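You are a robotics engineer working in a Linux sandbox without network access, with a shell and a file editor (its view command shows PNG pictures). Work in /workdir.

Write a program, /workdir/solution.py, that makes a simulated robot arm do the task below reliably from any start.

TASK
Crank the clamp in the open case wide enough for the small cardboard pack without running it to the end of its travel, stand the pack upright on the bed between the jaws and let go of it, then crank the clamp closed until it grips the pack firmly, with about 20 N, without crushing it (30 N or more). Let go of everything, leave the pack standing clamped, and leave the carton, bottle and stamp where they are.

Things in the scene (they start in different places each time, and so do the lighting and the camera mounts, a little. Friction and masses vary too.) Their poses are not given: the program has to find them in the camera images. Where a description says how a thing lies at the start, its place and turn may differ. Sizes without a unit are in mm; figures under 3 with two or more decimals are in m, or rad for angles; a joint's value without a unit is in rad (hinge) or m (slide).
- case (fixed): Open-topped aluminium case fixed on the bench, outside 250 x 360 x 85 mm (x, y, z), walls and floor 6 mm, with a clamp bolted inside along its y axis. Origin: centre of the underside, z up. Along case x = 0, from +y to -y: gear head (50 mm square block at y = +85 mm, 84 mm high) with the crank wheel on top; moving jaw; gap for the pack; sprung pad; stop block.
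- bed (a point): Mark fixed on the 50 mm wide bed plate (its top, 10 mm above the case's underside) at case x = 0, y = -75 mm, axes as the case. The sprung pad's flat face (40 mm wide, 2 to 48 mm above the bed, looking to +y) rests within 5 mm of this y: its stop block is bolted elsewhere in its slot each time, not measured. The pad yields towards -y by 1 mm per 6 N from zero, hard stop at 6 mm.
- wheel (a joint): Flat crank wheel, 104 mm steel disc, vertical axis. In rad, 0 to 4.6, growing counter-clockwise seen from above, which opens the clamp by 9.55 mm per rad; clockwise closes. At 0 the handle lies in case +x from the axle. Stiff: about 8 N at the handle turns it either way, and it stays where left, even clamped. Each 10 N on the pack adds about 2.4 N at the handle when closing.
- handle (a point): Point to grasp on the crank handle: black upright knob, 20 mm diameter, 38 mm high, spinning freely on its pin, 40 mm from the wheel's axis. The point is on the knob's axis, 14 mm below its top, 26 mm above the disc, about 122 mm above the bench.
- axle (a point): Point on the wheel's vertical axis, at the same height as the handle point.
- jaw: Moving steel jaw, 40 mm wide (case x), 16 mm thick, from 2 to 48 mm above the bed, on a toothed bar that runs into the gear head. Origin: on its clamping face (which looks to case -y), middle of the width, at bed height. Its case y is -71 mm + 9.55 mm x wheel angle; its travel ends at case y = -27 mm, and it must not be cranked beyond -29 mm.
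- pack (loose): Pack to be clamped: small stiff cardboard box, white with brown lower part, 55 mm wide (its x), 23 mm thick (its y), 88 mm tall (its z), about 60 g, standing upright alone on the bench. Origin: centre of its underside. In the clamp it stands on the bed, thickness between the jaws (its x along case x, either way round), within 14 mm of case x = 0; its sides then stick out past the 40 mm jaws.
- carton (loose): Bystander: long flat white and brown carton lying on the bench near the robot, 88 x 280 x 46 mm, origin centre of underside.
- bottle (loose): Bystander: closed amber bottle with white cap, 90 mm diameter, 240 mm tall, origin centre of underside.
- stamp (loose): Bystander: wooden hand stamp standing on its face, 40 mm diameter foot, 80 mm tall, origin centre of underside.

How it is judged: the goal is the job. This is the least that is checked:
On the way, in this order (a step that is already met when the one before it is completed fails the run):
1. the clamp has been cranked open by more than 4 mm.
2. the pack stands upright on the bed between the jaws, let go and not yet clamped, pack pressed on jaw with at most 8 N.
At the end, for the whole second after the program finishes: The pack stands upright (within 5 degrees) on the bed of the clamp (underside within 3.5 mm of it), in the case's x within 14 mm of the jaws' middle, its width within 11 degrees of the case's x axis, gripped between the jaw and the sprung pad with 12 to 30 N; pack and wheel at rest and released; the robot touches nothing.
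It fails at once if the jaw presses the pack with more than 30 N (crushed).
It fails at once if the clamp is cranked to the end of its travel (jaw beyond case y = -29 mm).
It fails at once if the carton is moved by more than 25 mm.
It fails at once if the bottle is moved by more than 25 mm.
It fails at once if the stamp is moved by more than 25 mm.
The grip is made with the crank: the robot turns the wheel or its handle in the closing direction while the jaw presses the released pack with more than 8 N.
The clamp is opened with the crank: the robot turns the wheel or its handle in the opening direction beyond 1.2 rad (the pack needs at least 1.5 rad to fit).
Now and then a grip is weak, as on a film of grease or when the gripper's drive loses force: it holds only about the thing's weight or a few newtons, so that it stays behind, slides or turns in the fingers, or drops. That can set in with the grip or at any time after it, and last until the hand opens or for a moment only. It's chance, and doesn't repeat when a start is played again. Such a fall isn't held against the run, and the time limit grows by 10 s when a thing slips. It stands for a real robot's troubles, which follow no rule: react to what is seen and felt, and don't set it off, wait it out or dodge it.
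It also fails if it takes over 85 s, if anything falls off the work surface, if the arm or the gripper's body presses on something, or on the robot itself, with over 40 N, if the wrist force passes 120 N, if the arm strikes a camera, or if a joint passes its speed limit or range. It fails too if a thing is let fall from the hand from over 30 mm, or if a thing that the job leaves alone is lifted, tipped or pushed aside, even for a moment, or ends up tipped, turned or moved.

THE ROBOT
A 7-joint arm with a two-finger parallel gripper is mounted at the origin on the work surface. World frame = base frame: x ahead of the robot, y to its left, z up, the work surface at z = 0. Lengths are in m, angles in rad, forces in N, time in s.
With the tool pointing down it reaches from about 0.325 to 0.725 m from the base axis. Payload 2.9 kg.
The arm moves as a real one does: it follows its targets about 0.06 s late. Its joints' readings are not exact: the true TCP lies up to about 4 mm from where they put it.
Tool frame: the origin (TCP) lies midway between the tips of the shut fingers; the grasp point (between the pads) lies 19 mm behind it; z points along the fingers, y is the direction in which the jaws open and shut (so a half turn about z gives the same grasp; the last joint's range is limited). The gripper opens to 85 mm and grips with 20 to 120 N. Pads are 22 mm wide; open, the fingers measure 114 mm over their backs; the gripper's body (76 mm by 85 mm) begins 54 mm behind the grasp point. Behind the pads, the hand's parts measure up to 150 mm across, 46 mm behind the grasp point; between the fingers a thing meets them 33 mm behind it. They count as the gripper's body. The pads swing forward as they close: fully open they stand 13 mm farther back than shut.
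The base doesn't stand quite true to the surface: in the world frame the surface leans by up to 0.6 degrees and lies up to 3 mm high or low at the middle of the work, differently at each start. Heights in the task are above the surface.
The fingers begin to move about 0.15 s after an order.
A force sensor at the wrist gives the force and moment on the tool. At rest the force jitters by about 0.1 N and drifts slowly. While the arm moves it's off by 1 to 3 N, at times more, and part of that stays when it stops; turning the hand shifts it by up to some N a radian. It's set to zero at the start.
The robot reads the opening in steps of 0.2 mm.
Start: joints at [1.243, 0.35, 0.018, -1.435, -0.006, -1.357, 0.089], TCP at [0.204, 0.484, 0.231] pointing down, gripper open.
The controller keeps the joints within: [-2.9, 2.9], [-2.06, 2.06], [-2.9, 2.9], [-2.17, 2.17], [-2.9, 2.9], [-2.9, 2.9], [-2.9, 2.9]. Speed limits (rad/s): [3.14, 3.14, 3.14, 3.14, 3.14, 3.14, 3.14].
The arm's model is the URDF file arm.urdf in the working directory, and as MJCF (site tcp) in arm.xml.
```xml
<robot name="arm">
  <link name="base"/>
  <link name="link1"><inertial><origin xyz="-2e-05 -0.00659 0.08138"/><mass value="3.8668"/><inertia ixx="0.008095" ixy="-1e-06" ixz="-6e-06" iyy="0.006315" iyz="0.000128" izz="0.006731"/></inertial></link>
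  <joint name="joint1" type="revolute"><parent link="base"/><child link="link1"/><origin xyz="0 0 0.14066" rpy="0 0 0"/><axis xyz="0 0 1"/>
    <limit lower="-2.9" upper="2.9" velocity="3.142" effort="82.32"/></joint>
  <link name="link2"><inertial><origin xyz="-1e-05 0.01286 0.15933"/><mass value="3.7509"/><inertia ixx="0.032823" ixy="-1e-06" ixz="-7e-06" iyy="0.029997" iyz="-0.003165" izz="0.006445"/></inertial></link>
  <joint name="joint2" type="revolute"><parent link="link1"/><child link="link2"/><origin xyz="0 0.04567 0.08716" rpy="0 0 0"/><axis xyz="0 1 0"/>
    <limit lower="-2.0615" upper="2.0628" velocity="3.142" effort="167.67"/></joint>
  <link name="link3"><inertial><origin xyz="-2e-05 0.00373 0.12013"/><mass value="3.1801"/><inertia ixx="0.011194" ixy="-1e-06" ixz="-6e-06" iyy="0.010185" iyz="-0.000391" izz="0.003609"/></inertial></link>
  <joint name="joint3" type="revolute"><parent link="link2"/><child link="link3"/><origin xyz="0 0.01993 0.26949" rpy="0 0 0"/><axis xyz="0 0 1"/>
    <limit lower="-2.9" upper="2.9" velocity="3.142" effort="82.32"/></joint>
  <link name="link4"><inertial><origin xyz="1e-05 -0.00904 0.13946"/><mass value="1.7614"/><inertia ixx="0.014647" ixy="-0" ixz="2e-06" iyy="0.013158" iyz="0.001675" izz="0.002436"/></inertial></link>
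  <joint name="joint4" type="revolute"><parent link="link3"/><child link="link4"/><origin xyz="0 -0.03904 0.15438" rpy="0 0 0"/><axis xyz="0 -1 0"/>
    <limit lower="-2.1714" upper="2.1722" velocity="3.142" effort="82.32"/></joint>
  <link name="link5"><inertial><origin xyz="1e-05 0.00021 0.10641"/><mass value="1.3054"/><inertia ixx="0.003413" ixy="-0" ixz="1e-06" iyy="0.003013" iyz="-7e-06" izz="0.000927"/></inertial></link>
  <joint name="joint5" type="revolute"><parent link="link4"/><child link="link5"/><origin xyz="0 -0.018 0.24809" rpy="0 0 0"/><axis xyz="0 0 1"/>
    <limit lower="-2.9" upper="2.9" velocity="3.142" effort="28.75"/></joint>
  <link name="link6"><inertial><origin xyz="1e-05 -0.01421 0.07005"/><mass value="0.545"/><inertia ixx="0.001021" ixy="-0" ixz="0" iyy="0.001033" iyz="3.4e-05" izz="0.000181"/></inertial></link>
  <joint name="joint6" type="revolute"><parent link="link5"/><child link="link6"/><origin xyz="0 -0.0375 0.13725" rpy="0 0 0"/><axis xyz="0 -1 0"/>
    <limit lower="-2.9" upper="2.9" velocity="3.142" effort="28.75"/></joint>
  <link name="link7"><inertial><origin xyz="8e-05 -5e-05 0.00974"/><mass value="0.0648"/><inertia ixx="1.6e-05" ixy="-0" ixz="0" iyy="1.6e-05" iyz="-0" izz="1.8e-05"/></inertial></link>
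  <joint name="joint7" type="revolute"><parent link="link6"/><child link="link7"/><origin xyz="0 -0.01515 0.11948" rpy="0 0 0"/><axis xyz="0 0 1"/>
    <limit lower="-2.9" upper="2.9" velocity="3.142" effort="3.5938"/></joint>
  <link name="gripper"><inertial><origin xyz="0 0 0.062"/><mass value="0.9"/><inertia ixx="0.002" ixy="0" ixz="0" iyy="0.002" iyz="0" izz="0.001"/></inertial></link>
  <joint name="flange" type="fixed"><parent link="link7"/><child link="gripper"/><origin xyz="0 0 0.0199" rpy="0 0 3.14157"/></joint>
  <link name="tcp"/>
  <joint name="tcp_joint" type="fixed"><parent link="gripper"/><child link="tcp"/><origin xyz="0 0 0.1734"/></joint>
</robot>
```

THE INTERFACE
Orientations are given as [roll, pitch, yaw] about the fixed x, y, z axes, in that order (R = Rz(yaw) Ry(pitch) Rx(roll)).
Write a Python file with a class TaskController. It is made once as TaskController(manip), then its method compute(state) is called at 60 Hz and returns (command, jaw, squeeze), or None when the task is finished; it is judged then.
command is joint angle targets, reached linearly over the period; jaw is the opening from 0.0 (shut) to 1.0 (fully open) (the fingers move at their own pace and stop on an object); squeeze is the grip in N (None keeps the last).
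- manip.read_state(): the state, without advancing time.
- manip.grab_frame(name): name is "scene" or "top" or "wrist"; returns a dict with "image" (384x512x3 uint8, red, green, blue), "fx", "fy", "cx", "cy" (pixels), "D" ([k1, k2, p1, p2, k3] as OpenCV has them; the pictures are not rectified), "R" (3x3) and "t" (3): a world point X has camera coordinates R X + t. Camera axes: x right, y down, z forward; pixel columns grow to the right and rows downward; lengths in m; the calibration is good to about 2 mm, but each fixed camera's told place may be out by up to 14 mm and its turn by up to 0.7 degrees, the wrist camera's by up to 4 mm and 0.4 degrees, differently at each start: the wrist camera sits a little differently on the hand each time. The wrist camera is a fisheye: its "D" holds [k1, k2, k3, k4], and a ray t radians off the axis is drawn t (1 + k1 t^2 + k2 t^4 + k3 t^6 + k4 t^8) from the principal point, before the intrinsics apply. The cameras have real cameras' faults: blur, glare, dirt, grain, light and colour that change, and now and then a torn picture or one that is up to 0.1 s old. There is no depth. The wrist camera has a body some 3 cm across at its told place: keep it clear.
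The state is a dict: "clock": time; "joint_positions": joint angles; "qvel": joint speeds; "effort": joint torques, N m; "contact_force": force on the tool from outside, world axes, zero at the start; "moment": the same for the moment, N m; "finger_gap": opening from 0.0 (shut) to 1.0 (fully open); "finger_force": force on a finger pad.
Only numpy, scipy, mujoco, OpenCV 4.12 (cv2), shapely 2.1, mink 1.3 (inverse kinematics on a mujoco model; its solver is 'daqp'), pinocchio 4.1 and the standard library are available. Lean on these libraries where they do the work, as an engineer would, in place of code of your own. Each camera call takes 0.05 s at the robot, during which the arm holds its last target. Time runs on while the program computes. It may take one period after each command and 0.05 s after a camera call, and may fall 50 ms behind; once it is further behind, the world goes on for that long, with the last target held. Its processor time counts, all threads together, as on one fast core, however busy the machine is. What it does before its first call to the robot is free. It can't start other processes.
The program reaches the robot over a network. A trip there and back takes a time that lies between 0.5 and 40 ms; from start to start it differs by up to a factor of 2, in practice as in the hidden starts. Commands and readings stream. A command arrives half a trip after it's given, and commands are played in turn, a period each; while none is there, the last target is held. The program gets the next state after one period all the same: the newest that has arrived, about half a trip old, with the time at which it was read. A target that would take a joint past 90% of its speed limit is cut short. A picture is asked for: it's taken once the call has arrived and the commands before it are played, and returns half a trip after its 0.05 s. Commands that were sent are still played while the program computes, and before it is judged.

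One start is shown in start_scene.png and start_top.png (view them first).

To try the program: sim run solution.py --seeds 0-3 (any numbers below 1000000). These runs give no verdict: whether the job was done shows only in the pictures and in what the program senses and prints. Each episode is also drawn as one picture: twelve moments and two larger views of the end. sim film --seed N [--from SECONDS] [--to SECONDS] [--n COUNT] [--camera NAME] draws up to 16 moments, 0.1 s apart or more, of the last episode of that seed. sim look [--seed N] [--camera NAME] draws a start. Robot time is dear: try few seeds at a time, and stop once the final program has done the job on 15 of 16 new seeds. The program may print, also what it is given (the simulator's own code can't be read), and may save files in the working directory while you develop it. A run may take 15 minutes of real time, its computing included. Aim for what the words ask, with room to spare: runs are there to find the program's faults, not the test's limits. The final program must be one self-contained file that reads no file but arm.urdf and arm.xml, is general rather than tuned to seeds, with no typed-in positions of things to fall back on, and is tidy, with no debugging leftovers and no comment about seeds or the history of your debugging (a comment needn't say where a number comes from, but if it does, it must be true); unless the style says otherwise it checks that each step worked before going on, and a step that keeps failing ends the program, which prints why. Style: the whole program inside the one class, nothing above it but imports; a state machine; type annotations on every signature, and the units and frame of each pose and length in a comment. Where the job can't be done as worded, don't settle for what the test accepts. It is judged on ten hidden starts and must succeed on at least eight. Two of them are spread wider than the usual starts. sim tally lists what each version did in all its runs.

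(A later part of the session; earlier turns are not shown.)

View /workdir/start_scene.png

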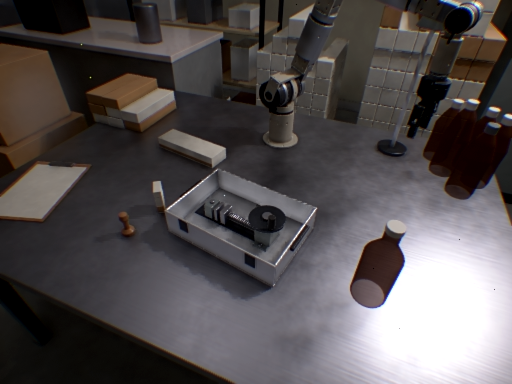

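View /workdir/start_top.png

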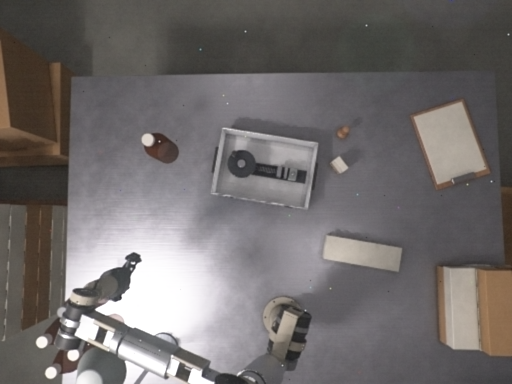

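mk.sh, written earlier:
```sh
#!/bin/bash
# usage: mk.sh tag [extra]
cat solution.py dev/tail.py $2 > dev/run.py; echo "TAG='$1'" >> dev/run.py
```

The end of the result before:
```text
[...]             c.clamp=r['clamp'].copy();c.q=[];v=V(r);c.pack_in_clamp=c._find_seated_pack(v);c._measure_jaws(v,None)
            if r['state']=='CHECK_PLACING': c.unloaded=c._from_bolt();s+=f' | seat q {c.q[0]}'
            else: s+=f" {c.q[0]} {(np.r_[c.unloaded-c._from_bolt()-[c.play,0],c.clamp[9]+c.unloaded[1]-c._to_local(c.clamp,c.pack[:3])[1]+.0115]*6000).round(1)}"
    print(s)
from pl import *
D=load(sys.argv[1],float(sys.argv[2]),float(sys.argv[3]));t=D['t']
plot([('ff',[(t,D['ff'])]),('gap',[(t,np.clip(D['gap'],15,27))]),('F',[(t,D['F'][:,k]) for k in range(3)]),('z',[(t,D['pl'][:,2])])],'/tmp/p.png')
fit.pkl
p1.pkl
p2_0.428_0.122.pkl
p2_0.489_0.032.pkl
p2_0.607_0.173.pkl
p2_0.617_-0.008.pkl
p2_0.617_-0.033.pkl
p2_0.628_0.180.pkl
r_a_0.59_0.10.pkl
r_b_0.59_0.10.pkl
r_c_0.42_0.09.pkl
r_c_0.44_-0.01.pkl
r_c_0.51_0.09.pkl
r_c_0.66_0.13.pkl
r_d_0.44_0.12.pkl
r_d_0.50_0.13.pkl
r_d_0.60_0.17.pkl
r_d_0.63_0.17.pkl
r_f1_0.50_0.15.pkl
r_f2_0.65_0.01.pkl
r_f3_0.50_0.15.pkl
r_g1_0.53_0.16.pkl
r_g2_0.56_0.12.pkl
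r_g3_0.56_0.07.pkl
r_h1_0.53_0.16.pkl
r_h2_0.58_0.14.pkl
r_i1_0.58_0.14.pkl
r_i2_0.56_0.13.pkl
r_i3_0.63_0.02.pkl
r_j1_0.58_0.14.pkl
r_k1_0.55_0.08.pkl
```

```bash
cd /workdir && dev/mk.sh m1 && sim run dev/run.py --seeds 106; cat dev/t9.py; cat dev/t8.py; cat dev/pl.py; cat dev/off.py
```

```text
seed 106: ran (46.63 s, 0.6 s of it while the program computed)
  peaks (forces smoothed over 0.04 s; joint_speed as a share of its limit): {'wrist_N': 14.82, 'joint_speed': 0.79}
  printed:
      FIND_CASE 0.0-0.0 ang 0.000 jaw -71.00 (by ang -71.00) pad -75.00 p-b 32.40 gap 4.00 q []
      SURVEY_CLAMP 0.0-7.8 ang 0.909 jaw -63.06 (by ang -62.32) pad -79.40 p-b 32.53 gap 16.33 q [0.84, 0.85]
        case [ 0.4886  0.011  -0.003   0.0087 -0.0069 -0.0254] mount [-0.0018  0.0025 -0.0006 -0.0012 -0.005  -0.0024]
      OPEN_CLAMP 7.8-14.9 ang 0.907 jaw -63.06 (by ang -62.33) pad -79.40 p-b 32.53 gap 16.33 q [0.85, 0.74]
      CHECK_OPENING 14.9-16.7 ang 0.907 jaw -41.33 (by ang -62.33) pad -79.39 p-b 32.43 gap 38.06 q [0.8, 0.99]
      FIND_PACK 16.7-21.6 ang 0.907 jaw -41.33 (by ang -62.33) pad -79.39 p-b 32.43 gap 38.06 q [0.87, 0.96, 0.76]
        pack [ 0.5211 -0.3583 -0.0027  0.      0.      1.8248]
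        band 40.2 ff 26.4 gap 22.4
        band 39.5 ff 26.3 gap 22.4
      PICK_PACK 21.6-25.8 ang 0.907 jaw -41.33 (by ang -62.33) pad -79.39 p-b 32.43 gap 38.06 q []
      PLACE_PACK 25.8-31.7 ang 0.907 jaw -41.33 (by ang -62.33) pad -79.39 p-b 32.43 gap 38.06 q []
      CHECK_PLACING 31.7-32.8 ang 0.907 jaw -40.90 (by ang -62.33) pad -79.39 p-b 32.35 gap 38.50 q [0.66, 0.84, 0.99]
      CLOSE_CLAMP 32.8-43.1 ang 3.112 jaw -40.90 (by ang -41.28) pad -79.39 p-b 32.35 gap 38.50 q [0.79, 0.25]
        by jaw/pad N [23.8 21.6] by pack 27.6 drag 8.08 pack [ -1.5 -72.6  10. ]
      CHECK_GRIP 43.1-45.0 ang 3.112 jaw -60.04 (by ang -41.28) pad -83.10 p-b 28.75 gap 23.06 q [0.64, 0.74, 0.99]
    Done at 45.0 s: the pack is held with 23.8 N.
      saved dev/data/r_m1_0.49_0.01.pkl
seed 106 drawn, picture: /workdir/pics/film_39_106.png
1 run
from pl import *
P=[];A=[]
for p in sys.argv[1:]:
    D=load(p);m=(D['st']=='CLOSE_CLAMP')&(D['ff']>30);t=D['t'][m]-D['t'][m][0]
    P.append((p+' Ft Fr Fz, 10*speed',[(t,D['Ft'][m]),(t,D['Fr'][m]),(t,D['F'][m,2]),(t,-10*np.gradient(D['a'][m])*60)]))
    m=(D['st']=='PLACE_PACK')&(D['ff']>10);print(p,'touch z',(1e3*D['pl'][m][:,2].min()).round(1),'Fz max',D['F'][m,2].max().round(1),'lateral err in slot',np.abs(1e3*(D['pl']-D['hl'])[m&(D['pl'][:,2]<.125)][:,:2]).max(0).round(1))
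plot(P[:6],'/tmp/p.png')
from off import *
import sys
rows=[]
for p in sys.argv[1:]:
    R,L=pickle.load(open(p,'rb'));c=C();print(p);row=[]
    for i,r in enumerate(R):
        c.clamp=r['clamp'].copy();c.mounts['wrist'][:]=r['mount'];c.hand=r['hand'];c.state=dict(joint_positions=r['joints']);c.pack=r['pack'].copy();c.q=[]
        V=lambda:c.View(r['frames'],c.mounts['wrist'])
        if r['state'] in('PLACE_PACK','PICK_PACK'):
            v=V();c._picture=lambda *a:v;print(' ',r['state'],'band',round(1e3*c._band_in_hand(),1))
        if r['state'] in('CHECK_OPENING','CHECK_PLACING','CHECK_GRIP'):
            v=V();ok=c._find_seated_pack(v);c.pack_in_clamp=ok
            try:c._measure_jaws(v,None)
            except Exception as e: print(e)
            print(' ',r['state'],ok,(c._to_local(c.clamp,c.pack[:3])*1e3).round(1),'gap %.2f p-b %.2f j-b %.2f'%(c._gap()*1e3,(c.clamp[8]-c.clamp[9])*1e3,(c.clamp[7]-c.clamp[9])*1e3),c.q)
            if ok:
                E=c._clamp_edges(c.clamp,v.eye());row.append(show(c,v,c.clamp,E,c._to_world(c.clamp,[0,-.075,.058]),(520,420),3))
            c.pack_in_clamp=False
    if row: rows.append(cv2.copyMakeBorder(np.hstack(row),0,0,0,2000,0)[:,:2000])
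cv2.imwrite('/tmp/w.png',np.vstack(rows[:4]))
import sys
from geo import *
from plot import plot
import mujoco
m=mujoco.MjModel.from_xml_path('arm.xml');d=mujoco.MjData(m)
def fk(q):
    d.qpos[:]=q;mujoco.mj_kinematics(m,d);return d.site_xpos[0].copy()
def load(p,t0=0,t1=999):
    R,L=pickle.load(open(p,'rb'));L=[l for l in L if t0<=l[0]['clock']<=t1]
    g=lambda k:np.array([l[0][k] for l in L])
    D=dict(t=g('clock'),F=g('contact_force'),gap=g('finger_gap')*85,ff=g('finger_force'),P=np.array([fk(l[0]['joint_positions']) for l in L]),H=np.array([l[1] for l in L]),cl=np.array([l[5] for l in L]),M=g('moment'),st=np.array([l[4] for l in L]))
    cl=D['cl'][len(L)//2];T=Rot.from_euler('xyz',cl[3:6]).as_matrix()
    loc=lambda P:(P-cl[:3])@T-[0,.085,0]
    D['pl'],D['hl'],D['Fl']=loc(D['P']),loc(D['H'][:,:3]),D['F']@T
    a=np.arctan2(D['pl'][:,1],D['pl'][:,0]);D['a']=(a+1)%(2*np.pi)-1;D['ah']=(np.arctan2(D['hl'][:,1],D['hl'][:,0])+1)%(2*np.pi)-1
    D['Ft']=-D['Fl'][:,0]*np.sin(a)+D['Fl'][:,1]*np.cos(a);D['Fr']=D['Fl'][:,0]*np.cos(a)+D['Fl'][:,1]*np.sin(a)
    return D
if __name__=='__main__':
    D=load(sys.argv[1],float(sys.argv[2]),float(sys.argv[3]));t=D['t']
    plot([('Ft Fr Fz',[(t,D['Ft']),(t,D['Fr']),(t,D['F'][:,2])]),('angle meas/cmd',[(t,D['a']),(t,D['ah'])]),('radius meas/cmd',[(t,np.clip(1e3*np.hypot(*D[k][:,:2].T),32,48)) for k in('pl','hl')]),('z',[(t,1e3*D[k][:,2]) for k in('pl','hl')]),('gap, finger force',[(t,D['gap']),(t,D['ff'])])],'/tmp/p.png')
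import sys;sys.path.insert(0,'.')
from geo import *
import solution,time,glob
class M:
    def read_state(s): return dict(joint_positions=[1.243,0.35,0.018,-1.435,-0.006,-1.357,0.089],clock=0)
class C(solution.TaskController):
    def __init__(s): super().__init__(M());s.q=[]
    def _fit(s,*a,**k):
        r=super()._fit(*a,**k);s.q.append(round(r[1],2));return r
def show(c,v,pose,edges,centre,size=330,scale=3):
    im=cv2.cvtColor(cv2.resize(np.clip(v.grey*250/np.percentile(v.grey,99),0,255).astype('u1'),None,fx=scale,fy=scale,interpolation=cv2.INTER_CUBIC),cv2.COLOR_GRAY2BGR)
    for u in v.project(c._posed(pose,edges)[:,:3]):
        if np.abs(u).max()<2000: cv2.circle(im,tuple((((u+.5)*scale-.5)*16).astype(int).tolist()),16,(0,0,255),-1,cv2.LINE_AA,4)
    return cv2.getRectSubPix(im,(size,size) if np.isscalar(size) else size,tuple(map(float,v.project(np.array(centre))*scale)))
```

```bash
cd /workdir && export OMP_NUM_THREADS=1 && python3 dev/t9.py dev/data/r_m1_0.49_0.01.pkl dev/data/r_d_0.44_0.12.pkl dev/data/r_d_0.50_0.13.pkl && python3 - <<'EOF'
import sys;sys.path.insert(0,'dev')
from off import *
R,L=pickle.load(open('dev/data/r_m1_0.49_0.01.pkl','rb'));c=C();row=[];row2=[]
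for r in R:
    if r['cam']!='wrist':continue
    print(r['state'],r['t'])
c.mounts['wrist'][:]=R[-1]['mount']
for r in R:
    if r['state'] in('CHECK_OPENING','CHECK_PLACING','CHECK_GRIP'):
        c.clamp=r['clamp'].copy();v=c.View(r['frames'],c.mounts['wrist'])
        c.pack_in_clamp=r['state']!='CHECK_OPENING'
        if c.pack_in_clamp:c._find_seated_pack(v)
        c._measure_jaws(v,None)
        print(r['state'],(c.clamp[7:]*1e3).round(2),(c.clamp[:2]*1e3).round(2),(1e3*c._to_local(c.clamp,c.pack[:3])).round(1))
        row.append(show(c,v,c.clamp,c._clamp_edges(c.clamp,v.eye()),c._to_world(c.clamp,[0,-.07,.058]),(660,480),4))
    if r['state']=='CLOSE_CLAMP' or r is R[4]:
        c.clamp=(r if r is not R[4] else R[5])['clamp'].copy();v=c.View(r['frames'],c.mounts['wrist']);c._fit_knob(v);print('knob',c.clamp[6],c.q[-2:])
        row2.append(show(c,v,c.clamp,c._clamp_edges(c.clamp,v.eye()),c._to_world(c.clamp,[0,.085,.12]),(990,700),4))
cv2.imwrite('/tmp/w.png',np.vstack([np.hstack(row),np.hstack(row2)]))
EOF
```

```text
dev/data/r_m1_0.49_0.01.pkl touch z 72.4 Fz max 13.0 lateral err in slot [0.2 0.2]
dev/data/r_d_0.44_0.12.pkl touch z 73.6 Fz max 10.8 lateral err in slot [0.5 0.7]
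dev/data/r_d_0.50_0.13.pkl touch z 70.8 Fz max 2.1 lateral err in slot [0.3 0.2]
SURVEY_CLAMP 4.0917
SURVEY_CLAMP 5.625
SURVEY_CLAMP 7.7583
CHECK_OPENING 16.6667
FIND_PACK 19.725
FIND_PACK 21.6417
PICK_PACK 24.4917
PICK_PACK 25.8083
CHECK_PLACING 32.775
CLOSE_CLAMP 34.7583
CHECK_GRIP 45.0083
knob 0.9079519677159682 [0.85, 0.74]
CHECK_OPENING [ -41.33  -79.39 -111.82] [488.66  10.85] [-488.2  -23.2    6.6]
CHECK_PLACING [ -40.9   -79.39 -111.74] [488.69  10.78] [ -1.7 -61.   10. ]
knob 3.111822228364798 [0.79, 0.25]
CHECK_GRIP [ -60.04  -83.1  -111.86] [488.63  10.86] [ -1.5 -72.6  10. ]
```

View /tmp/w.png

View /tmp/p.png

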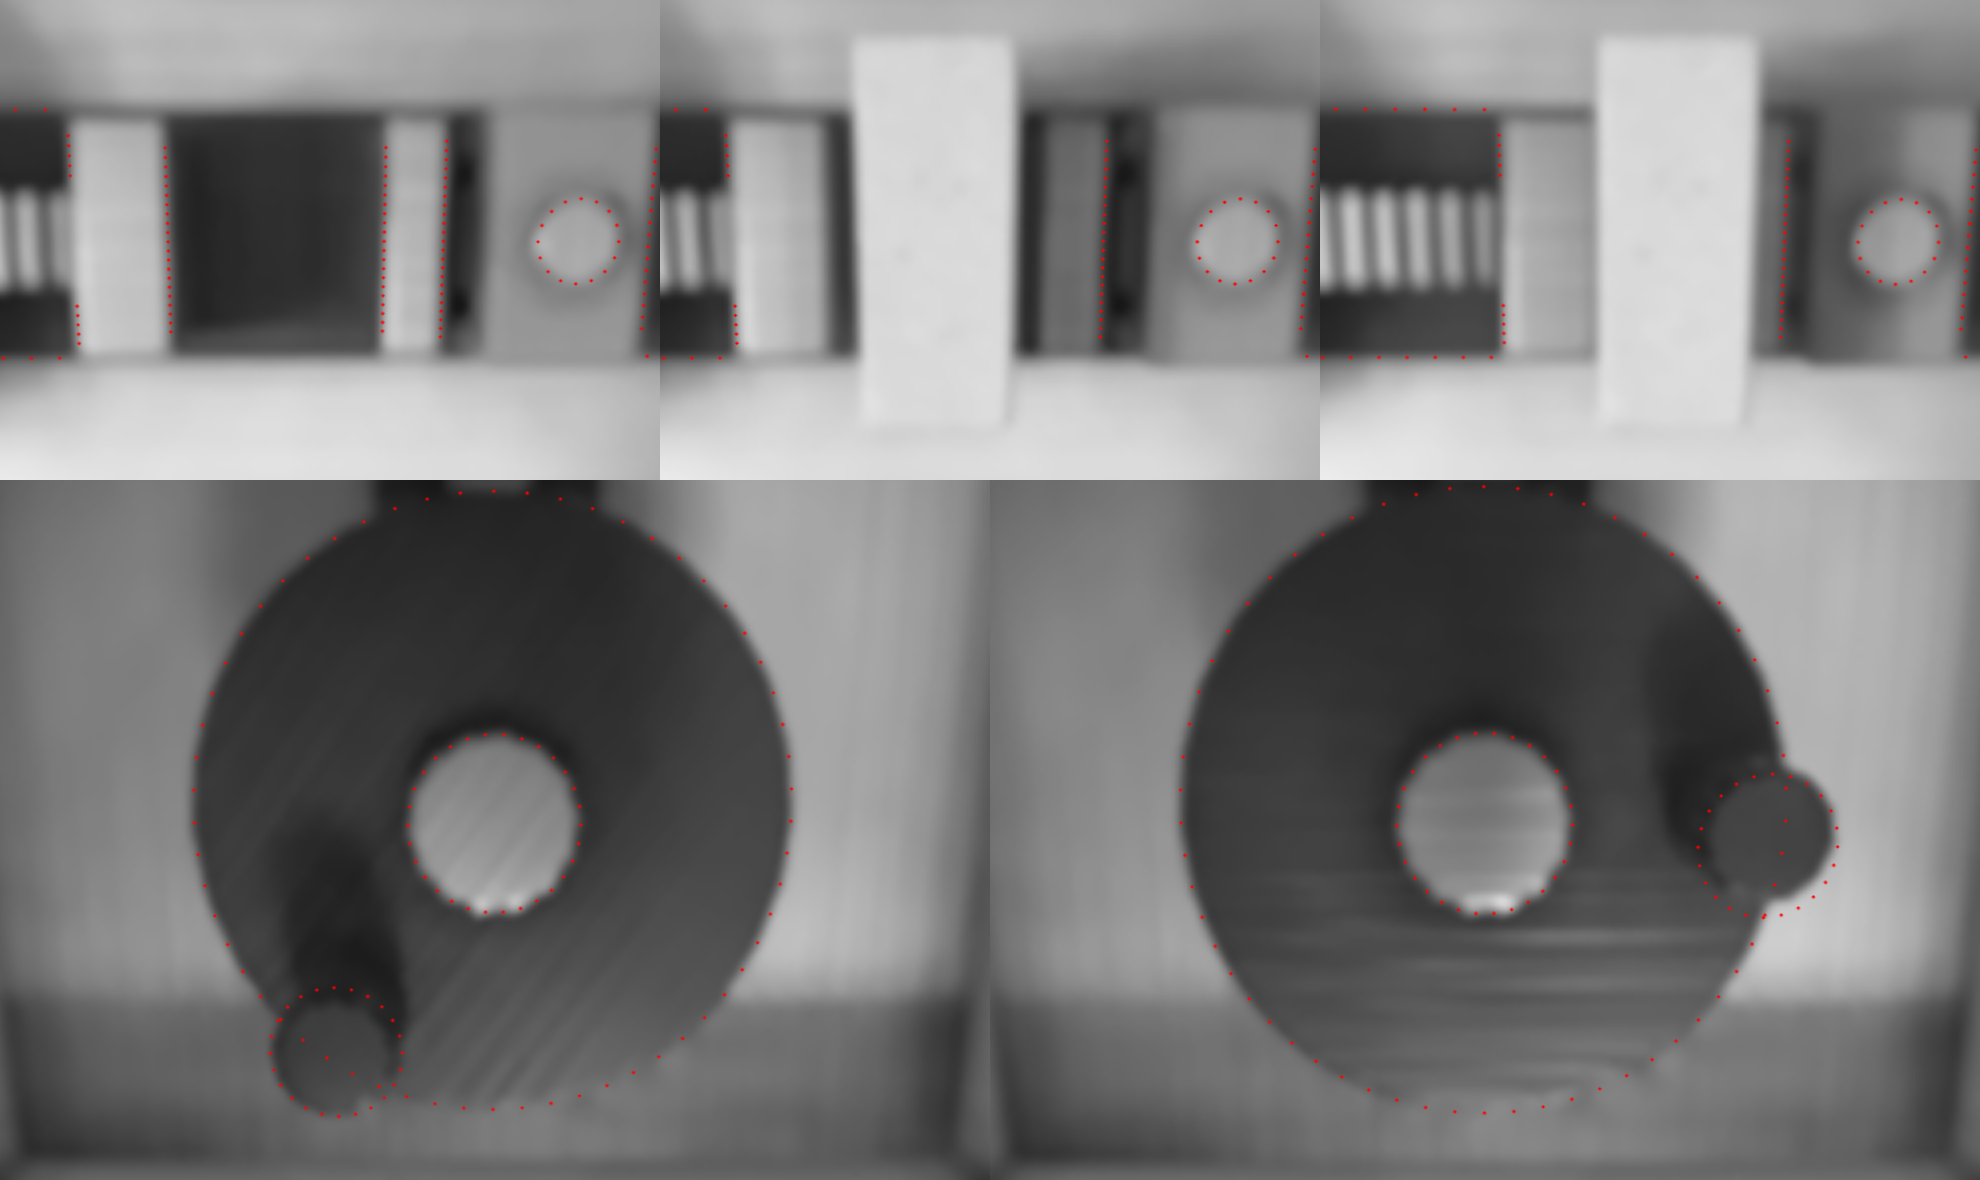

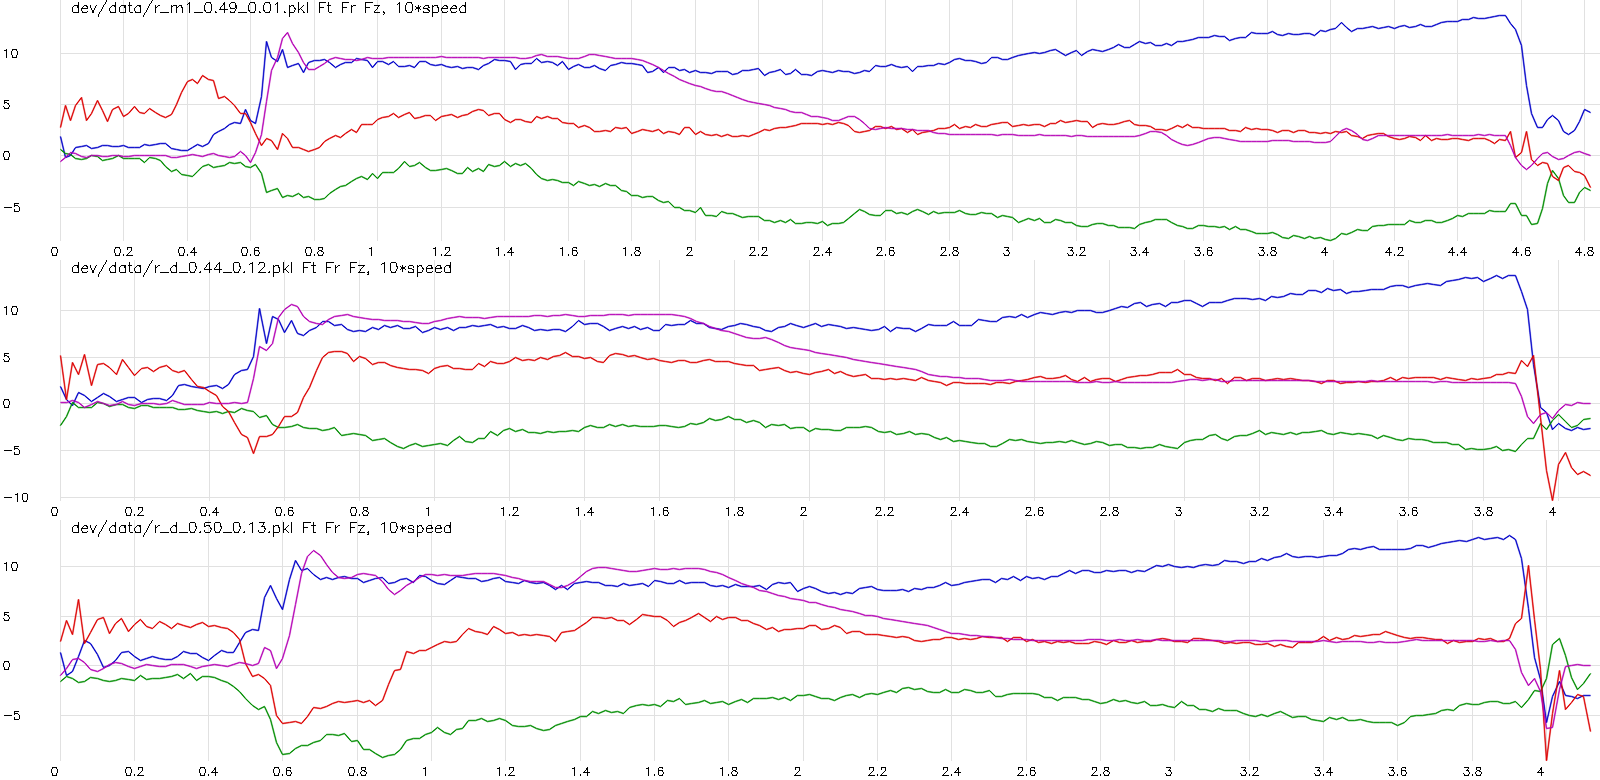

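```bash
cd /workdir && export OMP_NUM_THREADS=1 && cat > dev/t20.py <<'EOF'
from off import *
import sys
S=[]
for p in sorted(glob.glob('dev/data/r_*.pkl')):
    R,L=pickle.load(open(p,'rb'))
    sv=[i for i,r in enumerate(R) if r['state']=='SURVEY_CLAMP']
    if len(sv)<3 or sv[-1]+1>=len(R): continue
    m=R[sv[-1]+1]['mount']
    S.append((p[11:-4],'open',R[sv[-1]]['frames'],R[sv[-1]+1]['clamp'],m))
    for r in R:
        if r['state'] in('CLOSE_CLAMP','OPEN_CLAMP'): S.append((p[11:-4],'close',r['frames'],r['clamp'],m))
pickle.dump(S,open('dev/data/knobs.pkl','wb'))
c=C();T=[]
for n,k,fr,cl,m in S:
    c.clamp=cl.copy();c.mounts['wrist'][:]=m;v=c.View(fr,c.mounts['wrist']);c._fit_knob(v)
    print(n,k,'ang %.3f  -jaw %.3f q %.2f'%(c.clamp[6],c.clamp[6]-(c.clamp[7]+.071)/.00955,c.q[-1]))
    T.append(show(c,v,c.clamp,c._parts(c.KNOB)(c.clamp,v.eye()),c._to_world(c.clamp,c.AXLE+c._crank_arm(c.clamp[6])+[0,0,.136]),200,4))
T+=[T[0]*0]*(-len(T)%10)
cv2.imwrite('/tmp/w.png',np.vstack([np.hstack(T[i:i+10]) for i in range(0,len(T),10)]))
EOF
python3 dev/t20.py
```

View /tmp/w.png

```text
a_0.59_0.10 open ang 0.832  -jaw 0.034 q 0.71
a_0.59_0.10 close ang 0.836  -jaw 0.038 q 0.66
b_0.59_0.10 open ang 0.806  -jaw -0.001 q 0.66
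b_0.59_0.10 close ang 0.837  -jaw 0.030 q 0.62
b_0.59_0.10 close ang 3.871  -jaw -0.027 q 0.74
c_0.42_0.09 open ang 0.369  -jaw 0.024 q 0.70
c_0.42_0.09 close ang 3.435  -jaw -0.009 q 0.56
c_0.44_-0.01 open ang 0.698  -jaw 0.043 q 0.73
c_0.44_-0.01 close ang 3.794  -jaw -0.047 q 0.85
c_0.51_0.09 open ang 0.684  -jaw 0.010 q 0.61
c_0.51_0.09 close ang 3.366  -jaw -0.028 q 0.72
c_0.66_0.13 open ang 0.523  -jaw 0.024 q 0.79
c_0.66_0.13 close ang 3.492  -jaw -0.006 q 0.58
d_0.44_0.12 open ang 0.423  -jaw 0.030 q 0.64
d_0.44_0.12 close ang 3.856  -jaw 0.000 q 0.77
d_0.50_0.13 open ang 0.365  -jaw 0.018 q 0.81
d_0.50_0.13 close ang 3.834  -jaw -0.013 q 0.60
d_0.60_0.17 open ang 0.547  -jaw 0.096 q 0.75
d_0.60_0.17 close ang 3.254  -jaw 0.049 q 0.69
d_0.63_0.17 open ang 0.705  -jaw 0.028 q 0.69
d_0.63_0.17 close ang 3.573  -jaw 0.068 q 0.41
f1_0.50_0.15 open ang 0.670  -jaw 0.024 q 0.81
f2_0.65_0.01 open ang 0.445  -jaw 0.064 q 0.80
f2_0.65_0.01 close ang 3.373  -jaw -0.055 q 0.49
f2_0.65_0.01 close ang 2.850  -jaw -0.005 q 0.65
f3_0.50_0.15 open ang 0.670  -jaw 0.024 q 0.81
f3_0.50_0.15 close ang 3.189  -jaw 0.063 q 0.56
g1_0.53_0.16 open ang 0.930  -jaw 0.010 q 0.67
g2_0.56_0.12 open ang 0.502  -jaw 0.019 q 0.83
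g2_0.56_0.12 close ang 3.819  -jaw -0.012 q 0.61
g3_0.56_0.07 open ang 0.863  -jaw 0.048 q 0.71
g3_0.56_0.07 close ang 3.431  -jaw 0.040 q 0.60
h1_0.53_0.16 open ang 0.930  -jaw 0.010 q 0.67
h1_0.53_0.16 close ang 3.652  -jaw -0.042 q 0.67
h2_0.58_0.14 open ang 0.528  -jaw 0.112 q 0.71
i1_0.58_0.14 open ang 0.502  -jaw 0.083 q 0.83
i2_0.56_0.13 open ang 0.584  -jaw 0.053 q 0.72
i2_0.56_0.13 close ang 3.048  -jaw -0.009 q 0.59
i2_0.56_0.13 close ang 1.215  -jaw 0.012 q 0.75
i3_0.63_0.02 open ang 0.701  -jaw 0.045 q 0.56
i3_0.63_0.02 close ang 1.762  -jaw 0.028 q 0.68
i3_0.63_0.02 close ang 3.868  -jaw 0.019 q 0.59
j1_0.58_0.14 open ang 0.528  -jaw 0.112 q 0.71
j1_0.58_0.14 close ang 3.805  -jaw 0.032 q 0.75
k1_0.55_0.08 open ang 0.934  -jaw 0.031 q 0.76
k1_0.55_0.08 close ang 3.626  -jaw 0.023 q 0.71
m1_0.49_0.01 open ang 0.908  -jaw 0.077 q 0.74
m1_0.49_0.01 close ang 3.112  -jaw -0.040 q 0.25
```

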